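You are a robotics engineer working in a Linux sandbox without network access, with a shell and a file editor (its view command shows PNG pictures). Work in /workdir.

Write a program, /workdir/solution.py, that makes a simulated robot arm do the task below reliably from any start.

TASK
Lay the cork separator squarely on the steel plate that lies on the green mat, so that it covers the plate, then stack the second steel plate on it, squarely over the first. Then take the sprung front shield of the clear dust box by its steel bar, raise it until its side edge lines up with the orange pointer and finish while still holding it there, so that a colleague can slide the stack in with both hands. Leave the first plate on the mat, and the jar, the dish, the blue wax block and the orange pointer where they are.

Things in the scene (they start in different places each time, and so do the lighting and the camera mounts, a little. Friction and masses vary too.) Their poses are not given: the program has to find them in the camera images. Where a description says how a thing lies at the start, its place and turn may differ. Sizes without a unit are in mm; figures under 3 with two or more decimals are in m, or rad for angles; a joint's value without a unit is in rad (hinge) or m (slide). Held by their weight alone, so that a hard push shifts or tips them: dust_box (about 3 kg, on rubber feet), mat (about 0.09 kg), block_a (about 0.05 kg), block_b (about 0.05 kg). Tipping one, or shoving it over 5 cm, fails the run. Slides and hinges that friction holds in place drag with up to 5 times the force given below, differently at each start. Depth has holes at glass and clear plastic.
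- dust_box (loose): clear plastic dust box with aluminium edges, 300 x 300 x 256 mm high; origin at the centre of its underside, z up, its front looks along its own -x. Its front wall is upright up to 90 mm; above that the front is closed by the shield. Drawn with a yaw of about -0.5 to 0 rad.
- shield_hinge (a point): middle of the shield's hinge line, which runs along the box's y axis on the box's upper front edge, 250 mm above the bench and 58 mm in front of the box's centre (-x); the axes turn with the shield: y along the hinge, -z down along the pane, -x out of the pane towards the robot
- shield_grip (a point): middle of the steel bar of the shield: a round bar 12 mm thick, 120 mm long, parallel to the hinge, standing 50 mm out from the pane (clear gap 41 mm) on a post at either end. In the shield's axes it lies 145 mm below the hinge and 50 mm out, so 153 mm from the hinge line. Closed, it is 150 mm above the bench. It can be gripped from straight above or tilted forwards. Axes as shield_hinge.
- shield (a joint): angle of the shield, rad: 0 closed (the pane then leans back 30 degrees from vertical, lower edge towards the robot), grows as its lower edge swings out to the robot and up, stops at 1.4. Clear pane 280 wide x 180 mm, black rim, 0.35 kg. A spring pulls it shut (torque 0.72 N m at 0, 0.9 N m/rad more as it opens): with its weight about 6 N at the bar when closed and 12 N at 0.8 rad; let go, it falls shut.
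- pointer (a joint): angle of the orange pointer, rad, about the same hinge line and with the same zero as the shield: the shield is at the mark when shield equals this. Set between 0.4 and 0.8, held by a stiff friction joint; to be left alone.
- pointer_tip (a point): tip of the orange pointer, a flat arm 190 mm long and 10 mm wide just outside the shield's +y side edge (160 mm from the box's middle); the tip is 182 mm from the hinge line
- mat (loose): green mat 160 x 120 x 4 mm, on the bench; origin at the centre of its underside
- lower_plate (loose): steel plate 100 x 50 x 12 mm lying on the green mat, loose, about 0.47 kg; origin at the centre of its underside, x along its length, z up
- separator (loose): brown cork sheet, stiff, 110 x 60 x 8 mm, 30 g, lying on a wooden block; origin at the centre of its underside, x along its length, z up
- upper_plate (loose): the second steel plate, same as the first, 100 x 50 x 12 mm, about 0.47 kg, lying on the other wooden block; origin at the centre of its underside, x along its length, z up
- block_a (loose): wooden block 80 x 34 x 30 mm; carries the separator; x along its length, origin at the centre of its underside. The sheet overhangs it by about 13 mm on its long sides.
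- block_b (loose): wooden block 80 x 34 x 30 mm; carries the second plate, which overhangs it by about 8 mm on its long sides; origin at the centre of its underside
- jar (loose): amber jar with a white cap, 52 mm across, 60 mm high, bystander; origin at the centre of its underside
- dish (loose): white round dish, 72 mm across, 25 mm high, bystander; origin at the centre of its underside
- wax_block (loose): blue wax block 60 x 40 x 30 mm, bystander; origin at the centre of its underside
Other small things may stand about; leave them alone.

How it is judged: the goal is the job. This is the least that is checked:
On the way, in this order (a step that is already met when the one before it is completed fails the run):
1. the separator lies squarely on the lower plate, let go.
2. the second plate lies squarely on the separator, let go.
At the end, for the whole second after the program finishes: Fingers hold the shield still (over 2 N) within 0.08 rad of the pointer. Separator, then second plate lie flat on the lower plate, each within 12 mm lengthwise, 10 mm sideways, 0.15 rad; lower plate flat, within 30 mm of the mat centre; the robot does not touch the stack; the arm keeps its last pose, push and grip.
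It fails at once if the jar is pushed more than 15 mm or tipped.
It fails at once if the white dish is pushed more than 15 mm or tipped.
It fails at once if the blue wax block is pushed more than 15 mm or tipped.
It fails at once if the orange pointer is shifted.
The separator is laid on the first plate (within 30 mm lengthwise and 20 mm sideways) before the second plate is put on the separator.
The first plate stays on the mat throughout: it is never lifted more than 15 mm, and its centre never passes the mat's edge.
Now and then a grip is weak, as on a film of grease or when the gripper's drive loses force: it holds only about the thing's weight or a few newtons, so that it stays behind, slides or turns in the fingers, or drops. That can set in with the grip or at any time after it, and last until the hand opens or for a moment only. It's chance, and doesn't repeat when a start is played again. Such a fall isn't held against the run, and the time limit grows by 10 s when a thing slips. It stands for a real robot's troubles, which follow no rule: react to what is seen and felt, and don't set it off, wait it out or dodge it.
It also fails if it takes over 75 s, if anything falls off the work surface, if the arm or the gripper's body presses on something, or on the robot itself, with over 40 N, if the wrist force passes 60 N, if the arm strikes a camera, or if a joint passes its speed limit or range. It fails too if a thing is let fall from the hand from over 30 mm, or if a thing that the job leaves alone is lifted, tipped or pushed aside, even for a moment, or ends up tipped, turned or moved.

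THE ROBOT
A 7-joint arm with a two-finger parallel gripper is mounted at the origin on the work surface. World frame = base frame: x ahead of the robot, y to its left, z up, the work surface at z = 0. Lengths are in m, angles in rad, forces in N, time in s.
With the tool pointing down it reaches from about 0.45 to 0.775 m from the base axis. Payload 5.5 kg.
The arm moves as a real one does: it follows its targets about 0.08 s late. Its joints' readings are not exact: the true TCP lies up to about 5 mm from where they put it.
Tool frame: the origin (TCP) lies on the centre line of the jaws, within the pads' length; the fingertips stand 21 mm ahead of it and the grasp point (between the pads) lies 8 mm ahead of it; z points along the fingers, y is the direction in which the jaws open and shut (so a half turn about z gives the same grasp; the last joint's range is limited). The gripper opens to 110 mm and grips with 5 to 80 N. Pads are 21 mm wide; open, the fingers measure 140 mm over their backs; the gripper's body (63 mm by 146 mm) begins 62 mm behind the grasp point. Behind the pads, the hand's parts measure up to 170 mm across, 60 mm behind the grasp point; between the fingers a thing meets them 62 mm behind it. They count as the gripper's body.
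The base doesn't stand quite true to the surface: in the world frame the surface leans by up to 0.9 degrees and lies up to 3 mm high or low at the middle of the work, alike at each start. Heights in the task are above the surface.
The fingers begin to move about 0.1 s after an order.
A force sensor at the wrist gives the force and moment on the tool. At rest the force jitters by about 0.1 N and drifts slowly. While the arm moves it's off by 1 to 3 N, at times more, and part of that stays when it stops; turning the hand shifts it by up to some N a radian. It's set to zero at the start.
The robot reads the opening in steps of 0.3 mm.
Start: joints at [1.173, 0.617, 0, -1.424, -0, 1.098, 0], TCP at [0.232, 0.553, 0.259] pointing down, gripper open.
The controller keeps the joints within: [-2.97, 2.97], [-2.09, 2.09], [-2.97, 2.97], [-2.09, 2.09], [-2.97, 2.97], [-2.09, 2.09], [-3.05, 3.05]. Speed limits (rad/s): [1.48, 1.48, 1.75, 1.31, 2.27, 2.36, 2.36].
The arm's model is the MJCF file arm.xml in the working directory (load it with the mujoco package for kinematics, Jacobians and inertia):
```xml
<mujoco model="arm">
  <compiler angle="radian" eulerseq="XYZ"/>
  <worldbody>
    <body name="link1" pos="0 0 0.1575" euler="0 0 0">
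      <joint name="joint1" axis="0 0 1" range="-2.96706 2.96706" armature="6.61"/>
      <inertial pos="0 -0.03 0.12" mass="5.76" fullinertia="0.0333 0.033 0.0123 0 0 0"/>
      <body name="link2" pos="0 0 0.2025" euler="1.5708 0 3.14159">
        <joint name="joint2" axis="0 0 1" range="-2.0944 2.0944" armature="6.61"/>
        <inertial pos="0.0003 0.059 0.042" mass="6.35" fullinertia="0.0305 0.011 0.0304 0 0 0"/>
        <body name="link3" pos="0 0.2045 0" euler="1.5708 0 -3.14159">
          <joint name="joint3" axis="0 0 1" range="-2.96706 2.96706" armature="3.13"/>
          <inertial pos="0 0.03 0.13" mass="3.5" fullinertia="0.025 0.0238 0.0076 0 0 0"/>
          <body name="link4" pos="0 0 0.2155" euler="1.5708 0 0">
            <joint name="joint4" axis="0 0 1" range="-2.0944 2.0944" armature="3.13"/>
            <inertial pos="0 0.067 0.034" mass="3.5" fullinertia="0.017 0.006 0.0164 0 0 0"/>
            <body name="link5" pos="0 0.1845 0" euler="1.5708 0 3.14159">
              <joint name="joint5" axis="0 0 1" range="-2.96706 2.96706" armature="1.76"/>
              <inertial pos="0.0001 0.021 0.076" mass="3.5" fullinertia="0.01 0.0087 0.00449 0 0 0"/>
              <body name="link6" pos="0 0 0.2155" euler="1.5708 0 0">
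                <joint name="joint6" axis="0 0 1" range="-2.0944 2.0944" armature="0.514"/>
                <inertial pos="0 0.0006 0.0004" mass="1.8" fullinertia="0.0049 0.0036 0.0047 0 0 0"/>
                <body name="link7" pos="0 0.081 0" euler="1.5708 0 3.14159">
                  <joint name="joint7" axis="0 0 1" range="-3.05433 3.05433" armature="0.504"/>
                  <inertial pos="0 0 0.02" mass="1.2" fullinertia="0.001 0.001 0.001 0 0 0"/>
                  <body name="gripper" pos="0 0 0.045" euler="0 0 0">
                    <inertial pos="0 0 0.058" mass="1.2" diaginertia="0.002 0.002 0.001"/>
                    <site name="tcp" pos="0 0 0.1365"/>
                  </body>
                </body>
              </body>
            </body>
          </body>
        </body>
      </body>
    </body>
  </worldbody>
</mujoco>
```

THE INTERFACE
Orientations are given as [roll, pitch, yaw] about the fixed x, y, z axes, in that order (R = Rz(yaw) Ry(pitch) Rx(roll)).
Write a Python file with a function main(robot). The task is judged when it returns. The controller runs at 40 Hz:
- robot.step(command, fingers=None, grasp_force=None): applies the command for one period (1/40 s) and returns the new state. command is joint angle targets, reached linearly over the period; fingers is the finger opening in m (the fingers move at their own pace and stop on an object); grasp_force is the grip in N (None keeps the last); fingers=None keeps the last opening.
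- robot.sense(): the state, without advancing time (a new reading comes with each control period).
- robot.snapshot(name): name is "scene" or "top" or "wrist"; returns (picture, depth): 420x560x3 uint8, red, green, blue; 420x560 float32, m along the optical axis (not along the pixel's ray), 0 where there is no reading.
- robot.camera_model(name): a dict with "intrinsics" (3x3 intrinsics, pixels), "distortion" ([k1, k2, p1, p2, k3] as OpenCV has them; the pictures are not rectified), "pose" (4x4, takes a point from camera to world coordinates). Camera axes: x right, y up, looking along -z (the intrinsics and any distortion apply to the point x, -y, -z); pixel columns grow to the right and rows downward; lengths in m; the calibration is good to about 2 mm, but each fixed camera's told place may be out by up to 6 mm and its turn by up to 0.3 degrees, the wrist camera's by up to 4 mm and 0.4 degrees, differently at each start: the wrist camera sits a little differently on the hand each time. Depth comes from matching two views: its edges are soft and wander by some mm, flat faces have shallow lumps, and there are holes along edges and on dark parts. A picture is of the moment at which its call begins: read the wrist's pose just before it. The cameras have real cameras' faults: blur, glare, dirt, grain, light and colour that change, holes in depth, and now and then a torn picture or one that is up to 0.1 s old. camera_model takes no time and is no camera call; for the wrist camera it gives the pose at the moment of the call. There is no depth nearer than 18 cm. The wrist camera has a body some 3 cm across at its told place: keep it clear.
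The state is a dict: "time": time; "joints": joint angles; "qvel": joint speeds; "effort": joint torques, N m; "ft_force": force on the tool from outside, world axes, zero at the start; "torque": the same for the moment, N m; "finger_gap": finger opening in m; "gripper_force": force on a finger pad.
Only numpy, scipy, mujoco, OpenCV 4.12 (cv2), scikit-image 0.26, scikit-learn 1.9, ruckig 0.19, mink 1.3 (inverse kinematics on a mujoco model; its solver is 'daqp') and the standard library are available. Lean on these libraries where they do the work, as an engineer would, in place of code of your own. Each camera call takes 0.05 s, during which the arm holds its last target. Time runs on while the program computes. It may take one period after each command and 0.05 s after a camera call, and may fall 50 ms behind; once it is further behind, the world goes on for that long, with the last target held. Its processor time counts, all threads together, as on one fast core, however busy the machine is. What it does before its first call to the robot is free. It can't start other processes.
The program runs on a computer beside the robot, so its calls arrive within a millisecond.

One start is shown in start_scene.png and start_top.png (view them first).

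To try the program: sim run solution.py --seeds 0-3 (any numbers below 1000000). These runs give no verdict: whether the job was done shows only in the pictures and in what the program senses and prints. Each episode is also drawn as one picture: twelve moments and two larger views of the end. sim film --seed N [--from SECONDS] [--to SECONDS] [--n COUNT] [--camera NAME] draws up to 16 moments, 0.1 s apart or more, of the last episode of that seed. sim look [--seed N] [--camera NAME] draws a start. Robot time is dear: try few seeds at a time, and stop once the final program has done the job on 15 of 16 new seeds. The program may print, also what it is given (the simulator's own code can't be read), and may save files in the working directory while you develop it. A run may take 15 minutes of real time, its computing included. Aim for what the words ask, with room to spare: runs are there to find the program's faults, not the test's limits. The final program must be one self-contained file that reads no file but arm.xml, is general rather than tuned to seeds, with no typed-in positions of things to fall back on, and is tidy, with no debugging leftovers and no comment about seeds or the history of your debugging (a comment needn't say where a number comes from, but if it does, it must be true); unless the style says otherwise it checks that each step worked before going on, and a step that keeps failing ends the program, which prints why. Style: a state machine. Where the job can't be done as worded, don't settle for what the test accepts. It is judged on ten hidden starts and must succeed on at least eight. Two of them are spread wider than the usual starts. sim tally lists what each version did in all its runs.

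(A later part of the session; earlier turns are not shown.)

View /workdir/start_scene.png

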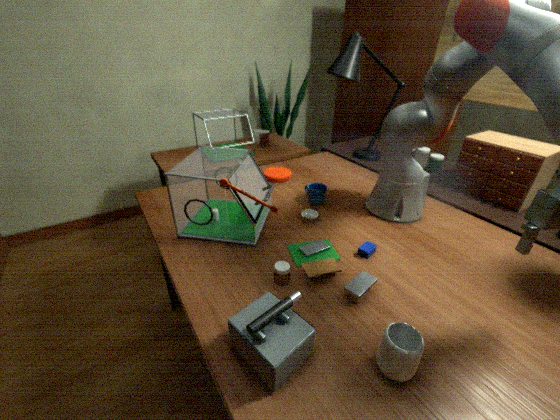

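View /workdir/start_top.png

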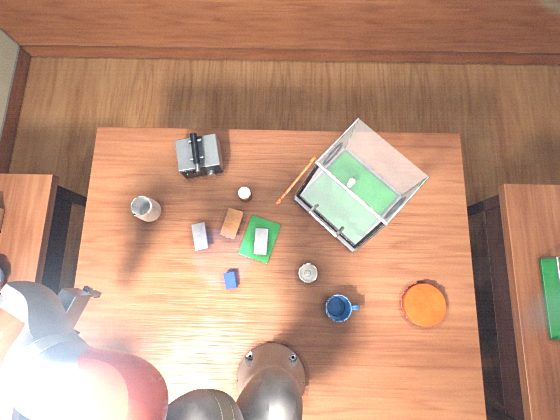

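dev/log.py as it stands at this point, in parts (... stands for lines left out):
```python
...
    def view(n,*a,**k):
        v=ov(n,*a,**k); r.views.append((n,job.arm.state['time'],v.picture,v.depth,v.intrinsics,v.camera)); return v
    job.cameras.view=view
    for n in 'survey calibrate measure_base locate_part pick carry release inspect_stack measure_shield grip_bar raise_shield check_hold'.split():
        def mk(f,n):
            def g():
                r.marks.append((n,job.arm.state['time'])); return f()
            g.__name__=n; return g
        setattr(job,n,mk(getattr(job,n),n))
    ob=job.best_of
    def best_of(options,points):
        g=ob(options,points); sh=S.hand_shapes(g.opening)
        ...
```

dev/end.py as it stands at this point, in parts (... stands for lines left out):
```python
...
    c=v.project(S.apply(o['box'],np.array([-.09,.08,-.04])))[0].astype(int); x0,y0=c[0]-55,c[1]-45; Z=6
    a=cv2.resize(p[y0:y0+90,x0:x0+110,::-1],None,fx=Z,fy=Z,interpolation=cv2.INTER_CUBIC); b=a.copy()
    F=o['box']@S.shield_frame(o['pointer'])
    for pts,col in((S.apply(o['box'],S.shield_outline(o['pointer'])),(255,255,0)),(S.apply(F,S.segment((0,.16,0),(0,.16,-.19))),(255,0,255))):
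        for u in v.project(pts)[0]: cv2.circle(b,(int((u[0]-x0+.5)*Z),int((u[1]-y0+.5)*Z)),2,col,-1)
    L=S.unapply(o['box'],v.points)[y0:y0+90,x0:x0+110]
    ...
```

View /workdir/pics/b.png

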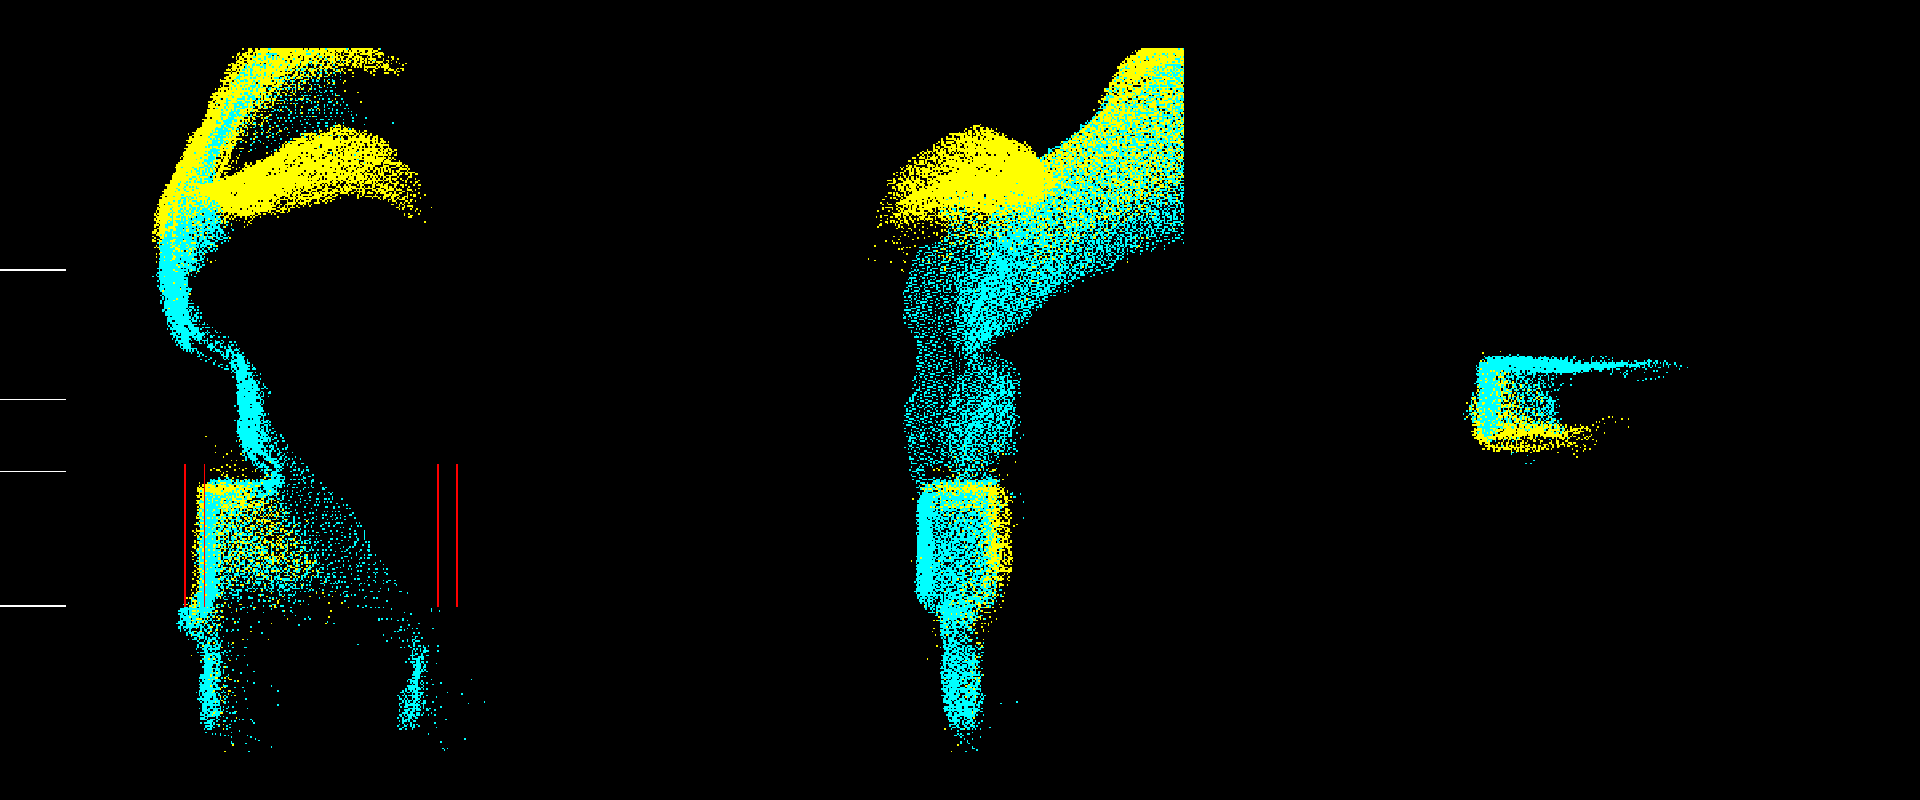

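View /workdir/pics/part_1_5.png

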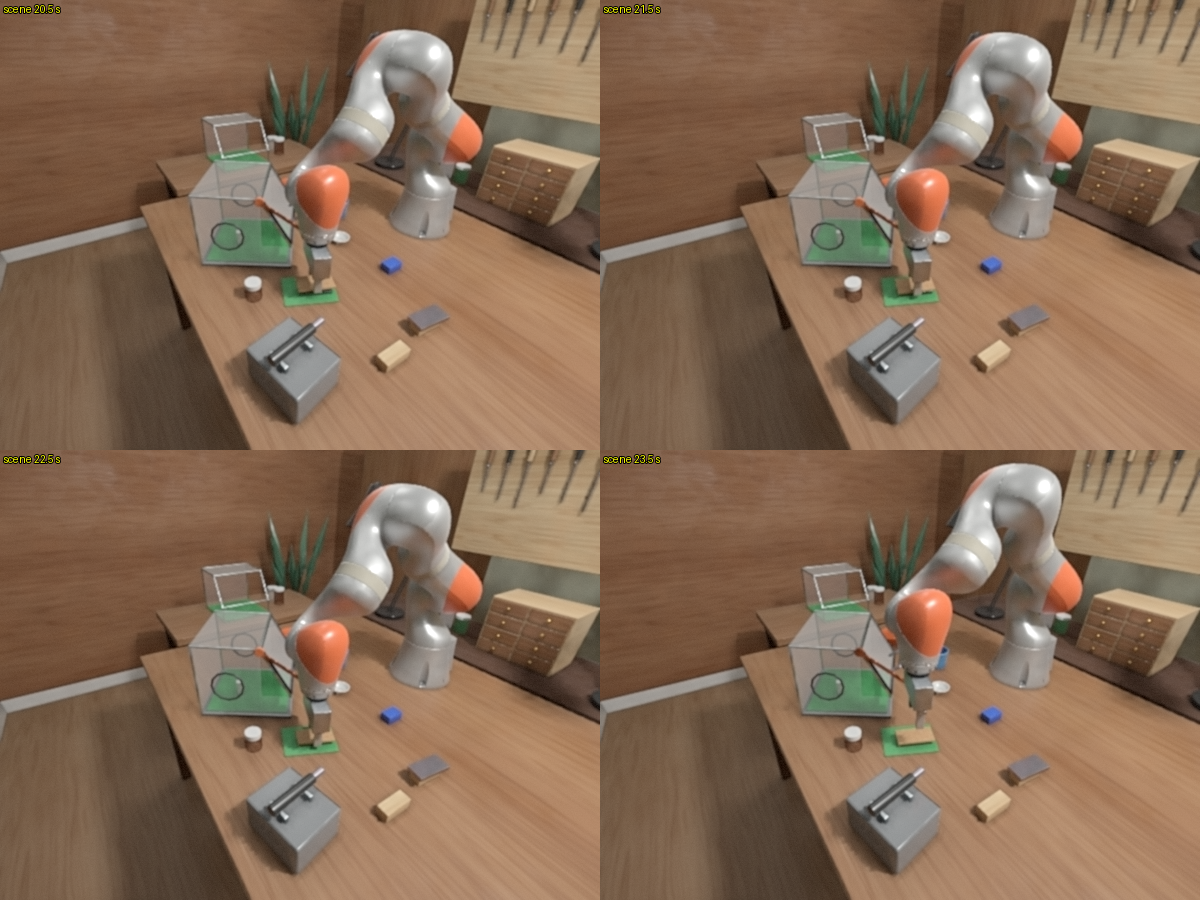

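```bash
cd /workdir; python - <<'E'
s=open('solution.py').read()
def rep(a,b):
    global s
    assert s.count(a)==1,(s.count(a),a)
    s=s.replace(a,b)
def between(a,b,new):
    global s
    assert s.count(a)==1,a
    i=s.index(a); j=s.index(b,i); s=s[:i]+new+s[j:]
rep("from dataclasses import dataclass, replace\n","from dataclasses import dataclass, replace\nfrom itertools import product\n")
rep("GRASP_POINT = 0.008             # middle of the pads ahead of the TCP\n","""PAD_WIDTH = 0.021
CAMERA = np.array([-0.072, 0, -0.116])      # the wrist camera in the tool frame
""")
rep("POINTER_Y,","PANE_LENGTH, PANE_WIDTH, PANE_THICKNESS = 0.180, 0.280, 0.006\nPOINTER_Y,") if s.count("POINTER_Y,")==1 else rep("POINTER_Y, POINTER_LENGTH, POINTER_WIDTH =","PANE_LENGTH, PANE_WIDTH, PANE_THICKNESS = 0.180, 0.280, 0.006\nPOINTER_Y, POINTER_LENGTH, POINTER_WIDTH =")
between("def segment(","# ----------------------------------------------------------","""def polyline(*corners, spacing=0.008):
    return np.vstack([np.linspace(a, b, int(np.linalg.norm(np.subtract(b, a)) / spacing) + 2)
                      for a, b in zip(corners, corners[1:])])


def closed_shield(half_width=PANE_WIDTH / 2):
    \"\"\"Points on the hinge rail, the rim and the bar, in the box frame.\"\"\"
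    rim = polyline((0, half_width, 0), (0, -half_width, 0), (0, -half_width, -PANE_LENGTH),
                   (0, half_width, -PANE_LENGTH), (0, half_width, 0))
    bar = polyline((-BAR_OUT, -BAR_LENGTH / 2, -BAR_DOWN), (-BAR_OUT, BAR_LENGTH / 2, -BAR_DOWN))
    return apply(shield_frame(0), np.vstack([rim, bar]))


def box_hull(pointer_angles):
    \"\"\"Points on the box's outer edges and on the pointer at each of some angles, in the box frame.\"\"\"
    top = polyline((0, 0.15, 0.006), (0.208, 0.15, 0.006), (0.208, -0.15, 0.006), (0, -0.15, 0.006))
    pointer = polyline(*[(-POINTER_WIDTH / 2, POINTER_Y + y, z) for y, z in
                         ((0.006, 0), (0.006, -POINTER_LENGTH), (-0.006, -POINTER_LENGTH), (-0.006, 0))])
    return np.vstack([top, closed_shield(0.15)] + [apply(shield_frame(a), pointer) for a in pointer_angles])


""")
rep("shield_outline(0)\n\n    def pose_of","closed_shield()\n\n    def pose_of")
rep('"""A top-camera view resampled','"""A fixed camera\'s view resampled')
between("def find_mat(","def find_raised_parts",'''def within_reach(pose):
    return 0.33 < np.hypot(*pose[:2, 3]) < 0.85


def find_mat(views):
    """Likely poses of the first plate, best first: by the green mat in each view, then by its height."""
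    found = []
    plans = [Plan(view, MAT_SIZE[2]) for view in views]
    for plan in plans:
        red, green, blue = cv2.GaussianBlur(plan.colour, (0, 0), 1).transpose(2, 0, 1)
        evidence = (green > red + 5) & (green > 0.95 * blue) & (np.abs(plan.height) < 0.025)
        found += plan.rectangles(evidence, MAT_SIZE[:2], count=2, least=0.25)
    evidence = np.abs(plans[0].height - MAT_SIZE[2] - PLATE.thickness) < 0.007
    return found + plans[0].rectangles(evidence, (PLATE.length, PLATE.width), count=2, least=0.3)


''')
rep('''    def rectangles(self, evidence, size, count):
        """The best places (score, pose) for a rectangle full of evidence, with none around it."""''','''    def rectangles(self, evidence, size, count, least):
        """The best poses for a rectangle full of evidence with none around it, scoring from `least` to 1."""''')
rep('''            found.append((float(best[cell]), frame([*self.position(cell), 0]) @ turn("z", best_yaw[cell])))
''','''            if best[cell] < least:
                break
            found.append(frame([*self.position(cell), self.level]) @ turn("z", best_yaw[cell]))
''')
rep('''        found = []
        for _ in range(count):''','''        radius = np.linalg.norm(self.position(np.indices(self.SHAPE).transpose(1, 2, 0)), axis=2)
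        best[(radius < 0.33) | (radius > 0.85)] = -1
        found = []
        for _ in range(count):''')
rep('''def within_reach(pose):
    return 0.33 < np.hypot(*pose[:2, 3]) < 0.85


''','')
rep('''    def __init__(self, view, height):
''','''    def __init__(self, view, level):
        self.level = level
''');rep("np.full(self.SHAPE, height)","np.full(self.SHAPE, level)")
between("    found = [frame((0, 0, level))","    pair =","    found = plan.rectangles(evidence, (PLATE.length, PLATE.width), count=4, least=0.4)\n")
rep('''class Cameras:''','''def measure_rim(points, box, expected):
    """The shield's angle, from points on its lower rim; None if too few are seen."""
    local = unapply(box @ shield_frame(expected), points)
    rim = local[(np.abs(local[:, 0]) < 0.025) & (np.abs(local[:, 1]) < PANE_WIDTH / 2)
                & (np.abs(local[:, 2] + PANE_LENGTH - 0.005) < 0.008)]
    if len(rim) < 100:
        return None
    return expected - np.median((rim[:, 0] + PANE_THICKNESS / 2) / -rim[:, 2])


class Cameras:''')
between("def hand_shapes(","def clearance",'''def hand_shapes(opening, held=None):
    """The hand as prisms that run back along the tool's axis; the fingers come first.

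    Each is (middle, half size, rounding, z of its front face) in the tool frame.
    """
    finger = (opening + FINGER) / 2
    shapes = [((0, finger), (0.012, FINGER / 2), 0, TIP),
              ((0, -finger), (0.012, FINGER / 2), 0, TIP),
              ((0, 0), (0.018, opening / 2 + 0.030), 0, -0.031),    # finger carriers
              ((0, 0), (0.032, 0.073), 0, -0.048),                  # body
              ((-0.055, 0), (0.035, 0.020), 0, -0.092),             # camera
              ((0, 0), (0, 0), 0.055, -0.125),                      # flange
              ((0, 0), (0, 0), 0.072, -0.185),                      # wrist
              ((0, 0), (0, 0), 0.100, -0.205)]
    if held is not None:
        shapes.append(((0, 0), held, 0, TIP + 0.004))
    return shapes


''')
rep("max(axis=1) < 0.14)]","max(axis=1) < 0.15)]")
between("class Obstacles:","    def update(",'''class Obstacles:
    """Points on the tops of things, kept up to date by the wrist camera.

    The clear box and its pointer are represented by their known shapes instead.
    """

    def __init__(self, seen, box):
        self.seen = thin_out(seen)
        self.place_box(box, np.linspace(*POINTER_RANGE, 3))

    def place_box(self, box, pointer_angles):
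        self.box, self.hull = box, apply(box, box_hull(pointer_angles))

    def points(self, *apart_from):
        """All points but those on the given faces; tall things get points down their sides."""
        local = unapply(self.box, self.seen)
        on_box = (rectangle_distance(local[:, :2] - (0, 0.01), (0.21, 0.18)) < 0) & (self.seen[:, 2] > 0.075)
        seen = self.seen[~on_box]
        for face in apart_from:
            seen = seen[rectangle_distance(unapply(face.pose, seen)[:, :2], face.size / 2) > 0.004]
        return np.vstack([seen, seen[seen[:, 2] > 0.075][::2] * (1, 1, 0.55), self.hull])

''')
rep('''def azimuth(position):''','''def backed_off(pose, height):
    """The tool drawn back along its own axis to a height."""
    return pose @ frame((0, 0, (height - pose[2, 3]) / pose[2, 2]))


def azimuth(position):''')
between("@dataclass\nclass Grasp:","def misfit",'''@dataclass
class Grasp:
    pose: np.ndarray            # of the tool
    span: float                 # of the part between the pads
    opening: float
    in_hand: np.ndarray         # the part's top face in the tool frame
    footprint: tuple            # half size of the part along the tool's x and y


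def grasp_options(part, face):
    """Ways (cost, Grasp) to take a part by its edges, with the fingertips just above its underside.

    The hand may be off the middle and may lean along the part, to get its body clear of things.
    """
    for quarter, span, extent in ((0, part.width, part.length), (1, part.length, part.width)):
        if span > OPEN - 0.008:
            continue
        offsets = (0,) if quarter else (0, 0.012, -0.012, 0.024, -0.024)
        for flip, pitch, offset in product((0, 2), (0, 0.25, -0.25, 0.5, -0.5), offsets):
            about = turn("z", (quarter + flip) * np.pi / 2)
            axes = face.pose @ about
            slant = axes[2, 1]              # the jaws stay level even if the part does not lie so
            axes = axes @ turn("x", -np.arctan2(slant, axes[2, 2]))
            depth = part.thickness - (0.0015 if pitch else 0.0025) + span / 2 * max(abs(slant) - 0.03, 0)
            tool = (frame((offset, 0, -depth + PAD_WIDTH / 2 * abs(np.sin(pitch)))) @ turn("y", pitch)
                    @ DOWN @ frame((0, 0, -TIP)))
            cost = (abs(offset) / 0.012 + 6 * abs(pitch) + 3 * quarter + 25 * abs(slant)
                    + 0.3 * abs(split_attitude(axes @ tool)[1]))
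            for play, extra in ((0.024, 0), (0.012, 1)):
                yield cost + extra, Grasp(axes @ tool, span, min(span + play, OPEN), np.linalg.inv(about @ tool),
                                          (extent / 2 + abs(offset), span / 2))


def drop_options(part, grasp, seat):
    """Tool poses (cost, pose) that set a held part on a seat: flat or, at a cost, one edge first."""
    twist = split_attitude(grasp.pose)[1]
    for flip, roll in product((0, np.pi), (0, 0.08, -0.08, 0.16, -0.16)):
        edge = (0, -np.sign(roll) * PLATE.width / 2, 0)
        goal = (seat @ turn("z", flip) @ frame(edge) @ turn("x", roll) @ np.linalg.inv(frame(edge))
                @ frame((0, 0, part.thickness)) @ np.linalg.inv(grasp.in_hand))
        yield 30 * abs(roll) + 0.5 * abs(split_attitude(goal)[1] - twist), goal


def crowding(points, pose, opening):
    """Cost of having too little room around the hand."""
    shapes = hand_shapes(opening)
    room = min(clearance(points, pose, shapes[:2]) + 0.007, clearance(points, pose, shapes[2:]))
    return 800 * max(0.015 - room, 0) if room > 0 else np.inf


def plan_transfer(part, face, seat, obstacles, reaches):
    """The cheapest (Grasp, tool pose at the seat) that is within reach; None if there is no room."""
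    def around(pose, points):
        return points[np.linalg.norm(points[:, :2] - pose[:2, 3], axis=1) < 0.3]

    at_part = around(face.pose, obstacles.points(face))
    at_seat = around(seat, obstacles.points(face, replace(face, pose=seat)))
    least, best = np.inf, None
    for cost, grasp in sorted(grasp_options(part, face), key=lambda option: option[0]):
        if cost >= least:
            break
        cost += crowding(at_part, grasp.pose, grasp.opening)
        if cost >= least:
            continue
        drops = [(cost + extra + crowding(at_seat, goal, grasp.opening), goal)
                 for extra, goal in drop_options(part, grasp, seat) if cost + extra < least]
        drops = sorted((drop for drop in drops if drop[0] < least), key=lambda drop: drop[0])
        if drops and reaches(grasp.pose):
            for total, goal in drops:
                if reaches(goal):
                    least, best = total, (grasp, goal)
                    break
    return best


def is_free(points, poses, shapes, headroom):
    """Whether there is room along a way; near its ends no more is asked than the ends have."""
    rooms = np.array([clearance(points, pose, shapes, headroom) for pose in poses])
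    places = np.array([pose[:3, 3] for pose in poses])
    needed = [rooms[end] - 0.002 + 0.2 * np.linalg.norm(places - places[end], axis=1) for end in (0, -1)]
    return np.all(rooms >= np.minimum(0.018, np.minimum(*needed)))


def plan_carry(start, goal, grasp, points):
    """Paths (lift, crossing) to a pose over the goal: low, and around things rather than over them."""
    shapes = hand_shapes(grasp.span, grasp.footprint)
    away = np.minimum(*(np.linalg.norm(points[:, :2] - end[:2, 3], axis=1) for end in (start, goal))) > 0.07
    bystanders = cKDTree(points[away & (points[:, 2] > 0.018), :2])
    droop = PLATE.length / 2 * np.linalg.norm((start @ grasp.in_hand)[:2, 2])
    least, best = np.inf, None
    for rise in np.arange(0.025 + droop, 0.25, 0.02):
        height = max(start[2, 3], goal[2, 3]) + rise
        lifted, over = backed_off(start, height), backed_off(goal, height)
        if rise >= least:
            break
        if min(clearance(points, end, shapes, headroom=0.012) for end in (lifted, over)) < 0:
            continue
        for bulge in (0, 0.05, -0.05, 0.1, -0.1, 0.15, -0.15):
            path = line(lifted, over, bulge)
            poses = [path(s) for s in np.linspace(0, 1, 16)]
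            places = np.array([pose[:2, 3] for pose in poses])
            radii = np.linalg.norm(places, axis=1)
            cost = rise + 0.15 * abs(bulge) + max(0.07 - bystanders.query(places)[0].min(), 0)
            if (cost < least and radii.min() > min(0.45, radii[0], radii[-1]) - 0.015
                    and radii.max() < max(0.73, radii[0], radii[-1]) + 0.005
                    and is_free(points, poses, shapes, headroom=0.012)):
                least, best = cost, (line(start, lifted), path)
    return best


''')
rep('''        self.grasp = None                   # and its Grasp
''','''        self.grasp = None                   # its Grasp
        self.goal = None                    # and the tool's pose when it is seated
''')
between("    def room(self","    def aside",'''    def travel(self, goal):
        """Take the empty hand to a pose: straight if the way is free, else over the top."""
        start, shapes, points = self.arm.pose(), hand_shapes(OPEN), self.obstacles.points()
        lower = min(start[2, 3], goal[2, 3])
        points = points[points[:, 2] > lower - 0.08]
        crossings = [(start, goal)] + [(backed_off(start, height), backed_off(goal, height))
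                                       for height in np.arange(max(start[2, 3], goal[2, 3]), 0.42, 0.035)]
        for first, second in crossings:
            if is_free(points, [line(first, second)(s) for s in np.linspace(0, 1, 14)], shapes, headroom=0.02):
                for pose in (first, second, goal):
                    if not np.allclose(pose, self.arm.pose(), atol=2e-3):
                        self.arm.move(pose)
                return
        raise Failure("there is no free way for the hand")

    def withdraw(self):
        """Draw the hand back along its fingers, clear of the things on the bench."""
        pose = self.arm.pose()
        heights = np.arange(LOOK_HEIGHT, pose[2, 3] + 0.03, -0.03)
        self.arm.move(next((backed_off(pose, height) for height in heights
                            if self.arm.reaches(backed_off(pose, height))), pose))

''')
between("    def viewpoint(","    def look_from",'''    def viewpoint(self, hint, swing=0.0):
        """A low pose with a free view of a thing, and that pose turned by `swing` with room in between."""
        points = self.obstacles.points()
        points = points[points[:, 2] > 0.09]
        direction = azimuth(hint[:3, 3])
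        twist = wrap(yaw_of(hint) - direction, np.pi)
        centre = unit(hint[:2, 3]) * np.clip(np.linalg.norm(hint[:2, 3]), 0.44, 0.73) + self.aside()[:2]
        shifts = [(0, 0)] + [0.045 * turn("z", angle)[:2, 0] for angle in np.arange(8) * np.pi / 4]
        options = product(np.arange(LOOK_HEIGHT, 0.36, 0.03), shifts, (0, np.pi / 2, -np.pi / 2))
        for height, shift, off_line in sorted(options, key=lambda o: o[0] + np.hypot(*o[1]) + 0.03 * abs(o[2])):
            poses = [hand_pose((*(centre + shift), height), direction + twist + off_line - angle)
                     for angle in np.linspace(0, np.copysign(swing, twist + off_line), 8 if swing else 1)]
            if (all(self.has_sight(pose, hint, points) for pose in (poses[0], poses[-1]))
                    and all(clearance(points, pose, hand_shapes(OPEN), headroom=0.02) > 0.02 for pose in poses)
                    and self.arm.reaches(poses[0])):
                return poses[0], poses[-1]
        raise Failure("there is no pose with a free view")

    @staticmethod
    def has_sight(pose, hint, points):
        """Whether none of the points hides a part at `hint` from the wrist camera."""
        camera = apply(pose, CAMERA)
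        rays = points[points[:, 2] < camera[2] - 0.02] - camera
        shadows = unapply(hint, camera + rays * (hint[2, 3] - camera[2]) / rays[:, 2:])
        return np.all(rectangle_distance(shadows[:, :2], (SEPARATOR.length / 2, SEPARATOR.width / 2)) > 0.015)

''')
rep('''        others = cv2.dilate(robot.astype(np.uint8), np.ones((11, 11), np.uint8)) == 0
        points = view.points[others & (z > 0.015) & (np.hypot(x, y) < 1.1)].astype(float)

        self.box, self.mats, self.hints = find_box(points), find_mat(view), find_raised_parts(view)
''','''        things = (cv2.dilate(robot.astype(np.uint8), np.ones((11, 11), np.uint8)) == 0) & (z > 0.015)
        things &= np.hypot(x, y) < 1.1
        side_view = self.cameras.view("scene", count=1)
        side_view = replace(side_view, camera=np.linalg.inv(find_bench(side_view)) @ side_view.camera)

        self.box = find_box(view.points[things].astype(float))
        self.mats, self.hints = find_mat([view, side_view]), find_raised_parts(view)
''')
rep('''        view = self.cameras.view("top")
        bench = find_bench(view)
        if bench is None:
            raise Setback("the bench is not seen", self.survey)
        view = replace(view, camera=np.linalg.inv(bench) @ view.camera)
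''','''        view, bench = self.levelled_view("top", count=3)
        side_view, _ = self.levelled_view("scene", count=1)
''')
rep('''        side_view = self.cameras.view("scene", count=1)
        side_view = replace(side_view, camera=np.linalg.inv(find_bench(side_view)) @ side_view.camera)
''','')
rep('''    def survey(self):
        """Get the rough layout from the top camera."""
        self.arm.bench = np.eye(4)
''','''    def levelled_view(self, name, count):
        """A fixed camera's view, turned so that the bench in it is z = 0, and that bench."""
        view = self.cameras.view(name, count)
        bench = find_bench(view)
        if bench is None:
            raise Setback(f"the {name} camera does not see the bench", self.survey)
        return replace(view, camera=np.linalg.inv(bench) @ view.camera), bench

    def survey(self):
        """Get the rough layout from the fixed cameras."""
''')
rep("Obstacles(points, self.box)","Obstacles(view.points[things & view.smooth_pixels(0.05)].astype(float), self.box)")
rep("-apply(bench, self.mats[0][:3, 3])[2])","-apply(bench, self.mats[0][:3, 3] * (1, 1, 0))[2])")
rep('''            sights.append(''','''            if np.linalg.norm(faces[0].pose[:2, 3] - hints[0][:2, 3]) > 0.04:
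                hints.insert(0, faces[0].pose)
                raise Setback("the separator is at the edge of the view", self.calibrate)
            sights.append(''')
rep('''        touch = hand_pose((*xy, top + TIP), yaw_of(pose @ DOWN))
        self.arm.step(fingers=0.01, grasp_force=20.0)
''','''        touch = self.touch_pose(frame((*xy, top)) @ turn("z", yaw_of(face.pose)))
        pose = at_height(touch, pose[2, 3])
        self.arm.step(fingers=0.01, grasp_force=20.0)
        self.travel(pose)
''')
rep('''    def calibrate(self):''','''    def touch_pose(self, top):
        """The pose with the most room for touching the middle of the separator."""
        points = self.obstacles.points()
        points = points[points[:, 2] > top[2, 3] + 0.03]
        now = yaw_of(self.arm.pose() @ DOWN)
        poses = [hand_pose(top[:3, 3] + (0, 0, TIP), now + angle) for angle in (0, 0.5, -0.5, 1, -1, 1.5, -1.5)]
        return max((pose for pose in poses if abs(split_attitude(pose)[1]) < 2.9),
                   key=lambda pose: min(clearance(points, pose, hand_shapes(0.01), headroom=0.01), 0.03))

    def calibrate(self):''')
rep('''mm")
        return self.measure_base
''','''mm")
        return self.measure_box

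    def look_at_box(self, retry):
        """Measure the bar and the pointer from a pose that has both in view."""
        view, _ = self.look_from(frame(self.aside()) @ self.box @ hand_pose((-0.115, 0.07, 0.11), np.pi / 2))
        points = view.points[view.smooth_pixels(0.008)].astype(float)
        box = refine_box(points, self.box)
        if box is None:
            raise Setback("the shield's bar is not seen", retry)
        self.box, self.pointer = box, measure_pointer(points, box)
        if self.pointer is None:
            raise Setback("the pointer is not seen", retry)
        self.obstacles.place_box(box, [self.pointer])
        self.report(f"the pointer stands at {self.pointer:.3f} rad")

    def measure_box(self):
        """The pointer may hang close to the mat, so the hand has to know where it is from the first."""
        self.look_at_box(retry=self.measure_box)
        return self.measure_base
''')
between("    def best_of(","    def part_is_lost",'''    def pick(self):
        arm, part = self.arm, self.part
        plan = plan_transfer(part, self.face, self.seat, self.obstacles, arm.reaches)
        if plan is None:
            raise Setback(f"there is no room for the hand to move the {part.name}", self.locate_part)
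        self.grasp, self.goal = plan
        grasp = self.grasp
        near = grasp.pose @ frame((0, 0, -0.022))
        leaning = np.linalg.norm(self.face.pose[:2, 2]) > 0.05
        arm.step(fingers=grasp.opening)
        self.travel(self.clear_of(grasp.pose))
        if (arm.advance(near, limit=10, speed=0.3)
                or arm.advance(grasp.pose, limit=4, speed=0.012 if leaning else 0.035)):
            self.withdraw()
            raise Setback(f"the hand met something on its way to the {part.name}", self.locate_part)
        if abs(arm.close(part.grip) - grasp.span) > 0.008:
            arm.open_to(grasp.opening)
            self.withdraw()
            raise Setback(f"the fingers missed the {part.name}", self.locate_part)
        return self.carry

''')
between("    def withdraw(","    def aside",'''    def clear_of(self, pose):
        """A pose drawn back along the fingers, as far clear of the things on the bench as the arm reaches."""
        poses = (backed_off(pose, height) for height in np.arange(LOOK_HEIGHT, pose[2, 3], -0.02))
        return next((clear for clear in poses if self.arm.reaches(clear)), pose)

    def withdraw(self):
        self.arm.move(self.clear_of(self.arm.pose()))

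''')
between("    def carry_route(","        here = arm.pose()",'''    def carry(self):
        """Carry the part over its seat and lower it until it is felt to rest there."""
        arm, part, grasp, goal = self.arm, self.part, self.grasp, self.goal
        paths = plan_carry(arm.pose(), raised(goal, 0.002), grasp, self.obstacles.points(self.face))
        if paths is None:
            raise Failure(f"there is no free way to carry the {part.name}")
        if not any(arm.follow(path, speed=0.25, acceleration=0.8, until=self.part_is_lost) for path in paths):
            # Slowly over the last stretch: the part may have slid down in the fingers.
            stages = ((backed_off(raised(goal, 0.002), goal[2, 3] + 0.011), 6, 0.08),
                      (raised(goal, 0.002), 3.5, 0.010), (raised(goal, -0.004), 3, 0.004))
            for pose, limit, speed in stages:
                if arm.advance(pose, limit, speed, until=self.part_is_lost):
                    break
''')
rep('''            arm.move(at_height(arm.pose(), max(LOOK_HEIGHT, arm.pose()[2, 3])))
''','''            self.withdraw()
''')
rep('''        arm = self.arm
        arm.open_to(self.grasp.opening)
        arm.move(at_height(arm.pose(), LOOK_HEIGHT))
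''','''        self.arm.open_to(self.grasp.opening)
        self.withdraw()
''')
between("    def measure_shield(","    def on_bar",'''    def measure_shield(self):
        self.look_at_box(retry=self.measure_shield)
        return self.grip_bar

''')
rep("(0.45, 0.3, 0.15)  ","(0.3, 0.45, 0.15)  ")
rep("frame((0, 0, -GRASP_POINT + 0.002))","frame((0, 0, 0.015 - TIP))")
between("    def raise_shield(","def main",'''    def bar_slipped(self):
        self.leave_bar()
        return Setback("the bar slipped from the fingers", self.measure_shield)

    def raise_shield(self):
        if not self.swing_shield(self.pointer):
            raise self.bar_slipped()
        return self.check_hold

    def check_hold(self):
        """Make sure by sight and feel that the shield is at the mark and is held firmly."""
        arm = self.arm
        arm.wait(0.4)
        view = self.cameras.view("wrist")
        seen = measure_rim(view.points[view.smooth_pixels(0.004)], self.box, self.shield)
        arm.step()
        if not self.bar_is_held():
            raise self.bar_slipped()
        # The rim is just within the nearest range of the depth camera; any sag takes it further into range.
        sag = 0.0 if seen is None else self.shield - seen
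        if abs(sag) > 0.025 or arm.state["gripper_force"] < 0.5 * self.BAR_GRIP:
            self.shield -= sag
            self.bar_grip = np.linalg.inv(self.box @ shield_frame(self.shield)) @ arm.pose()
            if not self.swing_shield(0.02):
                raise self.bar_slipped()
            self.leave_bar()
            raise Setback(f"the grip on the bar has given way, by {sag:.3f} rad", self.measure_shield)
        self.report("done: the shield is held at the pointer"
                    + ("" if seen is None else f", and its rim is seen at {seen:.3f} rad"))
        return None


''')
rep("arm.close(70.0)","arm.close(self.BAR_GRIP)")
rep("    BAR_OFFSET =","    BAR_GRIP = 70.0\n    BAR_OFFSET =")
open('solution.py','w').write(s)
s=open('dev/log.py').read()
i=s.index("    ob=job.best_of");j=s.index("    if patch:")
s=s[:i]+'''    op=S.plan_transfer
    def pt(part,face,seat,ob,re):
        t=time.process_time(); x=op(part,face,seat,ob,re); t=time.process_time()-t
        if x:
            g,goal=x; sh=S.hand_shapes(g.opening); a=ob.points(face); b=ob.points(face,S.replace(face,pose=seat))
            print('   plan %.2fs: room pick %.3f/%.3f place %.3f/%.3f twist %.2f %.2f tilt %.2f %.2f span %.2f open %.3f off %.3f size %s lean %.3f h %.3f'%(t,S.clearance(a,g.pose,sh[:2]),S.clearance(a,g.pose,sh[2:]),S.clearance(b,goal,sh[:2]),S.clearance(b,goal,sh[2:]),S.split_attitude(g.pose)[1],S.split_attitude(goal)[1],np.linalg.norm(S.split_attitude(g.pose)[0]),np.linalg.norm(S.split_attitude(goal)[0]),g.span,g.opening,g.in_hand[0,3],face.size,np.linalg.norm(face.pose[:2,2]),face.height))
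        return x
    S.plan_transfer=pt
'''+s[j:]
s=s.replace("calibrate measure_base","calibrate measure_box measure_base")
open('dev/log.py','w').write(s)
s=open('dev/end.py').read().replace("S.apply(o['box'],S.shield_outline(o['pointer']))","S.apply(o['box']@S.turn('y',o['pointer']),S.closed_shield())").replace("S.segment","S.polyline")
open('dev/end.py','w').write(s)
E
cat > dev/off.py <<'E'
# offline planning test on surveyed layouts, kinematic stand-in for the robot
import sys,pickle,glob,time,numpy as np,cv2
sys.path.insert(0,'.')
import solution as S
np.set_printoptions(precision=3,suppress=True,linewidth=200)
class R:
    def __init__(s): s.q=np.array([1.173,.617,0,-1.424,0,1.098,0]); s.t=0; s.tr=[]
    def sense(s): return dict(time=s.t,joints=s.q,ft_force=np.zeros(3),finger_gap=.11,qvel=np.zeros(7))
    def step(s,q,**k): s.q=np.array(q); s.t+=.025; s.tr.append(s.q); return s.sense()
rng=np.random.default_rng(int(sys.argv[1])); wide=float(sys.argv[2])
for f in sorted(glob.glob('data/s_*')):
    p,d,K,cam=pickle.load(open(f,'rb'))
    v=S.View(p.astype(np.float32),d,S.pixel_rays(dict(intrinsics=K,distortion=np.zeros(5)),d.shape),K,cam)
    j=S.Job(R()); j.cameras.view=lambda *a:v
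    try:
        j.survey(); j.arm.bench=np.eye(4)
        ang=rng.uniform(.4,.8); out=f[7:12]+' nm %d ptr %.2f'%(len(j.mats),ang)
        for x in j.viewpoint(j.hints[S.SEPARATOR][0],2.5)[::-1]: j.travel(x)
        j.obstacles.place_box(j.box,[ang]); j.pointer=ang
        j.travel(j.box@S.hand_pose((-0.115,0.07,0.11),np.pi/2))
        b=S.at_height(j.mats[0],.016)@S.frame((*rng.uniform(-wide,wide,2),0))@S.turn('z',rng.uniform(-.35,.35))
        o=j.obstacles
        for h in(j.mats[0],j.hints[S.PLATE][0],j.hints[S.SEPARATOR][0]):
            o.seen=o.seen[(S.rectangle_distance(S.unapply(h,o.seen)[:,:2],(.055,.03))>.018)|(o.seen[:,2]>.052)]
        vp=j.viewpoint(b)[0]; j.travel(vp); out+=' view z %.2f sh %.3f'%(vp[2,3],np.linalg.norm(vp[:2,3]-b[:2,3]))
        for part,h in((S.SEPARATOR,.038),(S.PLATE,.042)):
            face=S.Face(S.at_height(j.hints[part][0],h),np.array([part.length,part.width]),h); seat=S.raised(b,.008*(part is S.PLATE))
            j.travel(j.viewpoint(face.pose)[0])
            t=time.process_time(); x=S.plan_transfer(part,face,seat,o,j.arm.reaches); t=time.process_time()-t
            if x is None: out+=' | NO ROOM'; continue
            g,goal=x; sh=S.hand_shapes(g.opening)[2:]
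            j.travel(j.clear_of(g.pose)); j.arm.move(g.pose)
            t2=time.process_time();ps=S.plan_carry(g.pose,goal,g,o.points(face));t2=time.process_time()-t2
            out+=' | %.2f+%.2fs room %.3f %.3f tw %.1f %.1f tilt %.2f roll %.2f span %.2f off %.3f'%(t,t2,S.clearance(o.points(face),g.pose,sh),S.clearance(o.points(face),goal,sh),S.split_attitude(g.pose)[1],S.split_attitude(goal)[1],np.linalg.norm(g.pose[:2,2]),np.linalg.norm((goal@g.in_hand)[:2,2]),g.span,g.footprint[0]-(part.length if g.span<.07 else part.width)/2)
            if ps is None: out+=' NO CARRY'; j.withdraw(); continue
            out+=' z %.2f'%ps[1](.5)[2,3]
            for q in ps: j.arm.follow(q)
            j.arm.move(goal); j.withdraw(); j.travel(vp)
        j.travel(j.box@S.hand_pose((-0.115,0.07,0.11),np.pi/2))
        j.bar_is_held=lambda:True; j.arm.close=lambda f:0; j.arm.open_to=lambda f:0
        j.grip_bar(); j.raise_shield()
        print(out,'q3 %.2f'%np.abs(np.array(j.arm.robot.tr)[:,2]).max())
    except (S.Failure,S.Setback) as e: print(out,'FAIL',e)
E
OMP_NUM_THREADS=1 python dev/off.py 0 .02
```

```text
32014 nm 4 ptr 0.65 view z 0.20 sh 0.000 | 0.01+0.01s room 0.050 0.050 tw -0.2 -0.4 tilt 0.00 roll 0.00 span 0.06 off 0.000 z 0.08 | 0.01+0.01s room 0.050 0.050 tw -0.3 -0.4 tilt 0.00 roll 0.00 span 0.05 off 0.000 z 0.08 q3 0.05
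32267 nm 4 ptr 0.73 view z 0.20 sh 0.000 | 0.02+0.04s room 0.050 0.016 tw -0.2 0.7 tilt 0.25 roll 0.00 span 0.06 off 0.000 z 0.10 | 0.03+0.05s room 0.050 0.025 tw -0.5 -2.5 tilt 0.00 roll 0.00 span 0.05 off 0.012 z 0.08 q3 0.09
32312 nm 4 ptr 0.62 view z 0.20 sh 0.000 | 0.01+0.01s room 0.050 0.050 tw -0.6 -0.7 tilt 0.00 roll 0.00 span 0.06 off 0.000 z 0.08 | 0.01+0.01s room 0.050 0.050 tw -0.9 -0.7 tilt 0.00 roll 0.00 span 0.05 off 0.000 z 0.08 q3 0.05
32326 nm 4 ptr 0.74 view z 0.20 sh 0.000 | 0.01+0.01s room 0.050 0.031 tw -0.6 -0.8 tilt 0.00 roll 0.00 span 0.06 off 0.000 z 0.08 | 0.01+0.01s room 0.050 0.031 tw -0.6 -0.8 tilt 0.00 roll 0.00 span 0.05 off 0.000 z 0.08 q3 0.04
32660 nm 4 ptr 0.75 view z 0.20 sh 0.000 | 0.02+0.05s room 0.050 0.034 tw 2.6 2.5 tilt 0.00 roll 0.00 span 0.06 off 0.000 z 0.10 | 0.01+0.02s room 0.050 0.034 tw 2.8 2.5 tilt 0.00 roll 0.00 span 0.05 off 0.000 z 0.08 q3 0.05
32664 nm 4 ptr 0.41 view z 0.20 sh 0.003 | 0.01+0.01s room 0.050 0.050 tw -0.7 0.3 tilt 0.00 roll 0.00 span 0.06 off 0.000 z 0.08 | 0.01+0.01s room 0.050 0.050 tw -0.6 0.3 tilt 0.00 roll 0.00 span 0.05 off 0.000 z 0.08 q3 0.05
32744 nm 4 ptr 0.65 view z 0.20 sh 0.000 | 0.01+0.01s room 0.050 0.050 tw -0.5 0.3 tilt 0.00 roll 0.00 span 0.06 off 0.000 z 0.08 | 0.01+0.01s room 0.050 0.050 tw -0.2 0.3 tilt 0.00 roll 0.00 span 0.05 off 0.000 z 0.08 q3 0.04
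32918 nm 4 ptr 0.67 view z 0.20 sh 0.000 | 0.01+0.01s room 0.050 0.050 tw -0.8 -0.3 tilt 0.00 roll 0.00 span 0.06 off 0.000 z 0.08 | 0.01+0.01s room 0.050 0.050 tw -0.6 -0.3 tilt 0.00 roll 0.00 span 0.05 off 0.000 z 0.08 q3 0.04
33526 nm 4 ptr 0.45 view z 0.20 sh 0.000 | 0.01+0.01s room 0.050 0.050 tw 0.1 0.1 tilt 0.00 roll 0.00 span 0.06 off 0.000 z 0.08 | 0.01+0.01s room 0.050 0.050 tw -0.1 0.1 tilt 0.00 roll 0.00 span 0.05 off 0.000 z 0.08 q3 0.05
33635 nm 4 ptr 0.59 view z 0.20 sh 0.000 | 0.01+0.01s room 0.050 0.036 tw 3.0 2.7 tilt 0.00 roll 0.00 span 0.06 off 0.000 z 0.08 | 0.01+0.01s room 0.050 0.043 tw 2.7 2.7 tilt 0.00 roll 0.00 span 0.05 off 0.000 z 0.08 q3 0.05
33769 nm 4 ptr 0.63 view z 0.20 sh 0.000 | 0.01+0.01s room 0.050 0.050 tw -1.0 0.0 tilt 0.00 roll 0.00 span 0.06 off 0.000 z 0.08 | 0.01+0.01s room 0.050 0.050 tw -0.3 0.0 tilt 0.00 roll 0.00 span 0.05 off 0.000 z 0.08 q3 0.04
33846 nm 4 ptr 0.56 view z 0.20 sh 0.000 | 0.01+0.01s room 0.050 0.030 tw -0.5 0.3 tilt 0.00 roll 0.00 span 0.06 off 0.000 z 0.08 | 0.01+0.01s room 0.050 0.030 tw -1.0 0.3 tilt 0.00 roll 0.00 span 0.05 off 0.000 z 0.08 q3 0.05
34131 nm 4 ptr 0.43 view z 0.20 sh 0.000 | 0.01+0.01s room 0.050 0.050 tw -0.6 0.1 tilt 0.00 roll 0.00 span 0.06 off 0.000 z 0.08 | 0.01+0.01s room 0.050 0.050 tw -0.0 0.1 tilt 0.00 roll 0.00 span 0.05 off 0.000 z 0.08 q3 0.04
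34648 nm 4 ptr 0.75 view z 0.20 sh 0.000 | 0.01+0.01s room 0.050 0.046 tw 2.7 2.4 tilt 0.00 roll 0.00 span 0.06 off 0.000 z 0.08 | 0.01+0.01s room 0.050 0.046 tw 2.8 2.4 tilt 0.00 roll 0.00 span 0.05 off 0.000 z 0.08 q3 0.04
34684 nm 4 ptr 0.58 view z 0.20 sh 0.000 | 0.01+0.01s room 0.050 0.050 tw -1.0 -0.5 tilt 0.00 roll 0.00 span 0.06 off 0.000 z 0.08 | 0.01+0.01s room 0.050 0.050 tw -0.9 -0.5 tilt 0.00 roll 0.00 span 0.05 off 0.000 z 0.08 q3 0.04
34742 nm 4 ptr 0.56 view z 0.20 sh 0.000 | 0.01+0.01s room 0.050 0.050 tw -0.2 0.2 tilt 0.00 roll 0.00 span 0.06 off 0.000 z 0.08 | 0.01+0.01s room 0.050 0.050 tw -0.6 0.2 tilt 0.00 roll 0.00 span 0.05 off 0.000 z 0.08 q3 0.05
34750 nm 4 ptr 0.52 view z 0.20 sh 0.045 | 0.11+0.01s room 0.050 0.050 tw -0.4 0.1 tilt 0.48 roll 0.00 span 0.06 off 0.000 z 0.08 | 0.06+0.01s room 0.050 0.021 tw -0.6 0.1 tilt 0.25 roll 0.00 span 0.05 off 0.012 z 0.08 q3 0.23
34808 nm 4 ptr 0.55 view z 0.20 sh 0.000 | 0.01+0.05s room 0.050 0.015 tw -0.4 -0.1 tilt 0.00 roll 0.00 span 0.06 off 0.000 z 0.10 | 0.01+0.01s room 0.050 0.015 tw -0.9 -0.1 tilt 0.00 roll 0.00 span 0.05 off 0.000 z 0.08 q3 0.03
34926 nm 4 ptr 0.58 view z 0.20 sh 0.000 | 0.01+0.01s room 0.050 0.021 tw -0.5 -0.6 tilt 0.00 roll 0.00 span 0.06 off 0.000 z 0.08 | 0.01+0.01s room 0.050 0.021 tw -0.3 -0.6 tilt 0.00 roll 0.00 span 0.05 off 0.000 z 0.08 q3 0.04
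34999 nm 4 ptr 0.65 view z 0.20 sh 0.000 | 0.01+0.01s room 0.050 0.050 tw -0.3 -0.0 tilt 0.00 roll 0.00 span 0.06 off 0.000 z 0.08 | 0.01+0.01s room 0.050 0.050 tw -0.3 -0.0 tilt 0.00 roll 0.00 span 0.05 off 0.000 z 0.08 q3 0.04
35160 nm 4 ptr 0.70 view z 0.20 sh 0.000 | 0.01+0.01s room 0.050 0.050 tw 0.1 -0.2 tilt 0.00 roll 0.00 span 0.06 off 0.000 z 0.08 | 0.01+0.02s room 0.050 0.050 tw 0.3 -0.2 tilt 0.00 roll 0.00 span 0.05 off 0.000 z 0.08 q3 0.05
35224 nm 4 ptr 0.57 view z 0.23 sh 0.000 | 0.05+0.01s room 0.050 0.015 tw -0.8 0.4 tilt 0.00 roll 0.08 span 0.06 off 0.000 z 0.08 | 0.04+0.01s room 0.050 0.016 tw -0.5 0.4 tilt 0.25 roll 0.00 span 0.05 off 0.012 z 0.08 q3 0.04
35252 nm 4 ptr 0.45 view z 0.20 sh 0.000 | 0.01+0.01s room 0.050 0.050 tw -0.9 -0.2 tilt 0.00 roll 0.00 span 0.06 off 0.000 z 0.08 | 0.01+0.01s room 0.050 0.050 tw -0.5 -0.2 tilt 0.00 roll 0.00 span 0.05 off 0.000 z 0.08 q3 0.04
35368 nm 4 ptr 0.41 view z 0.20 sh 0.000 | 0.01+0.03s room 0.050 0.050 tw -0.4 0.4 tilt 0.00 roll 0.00 span 0.06 off 0.000 z 0.08 | 0.01+0.01s room 0.050 0.050 tw -0.6 0.4 tilt 0.00 roll 0.00 span 0.05 off 0.000 z 0.08 q3 0.04
```

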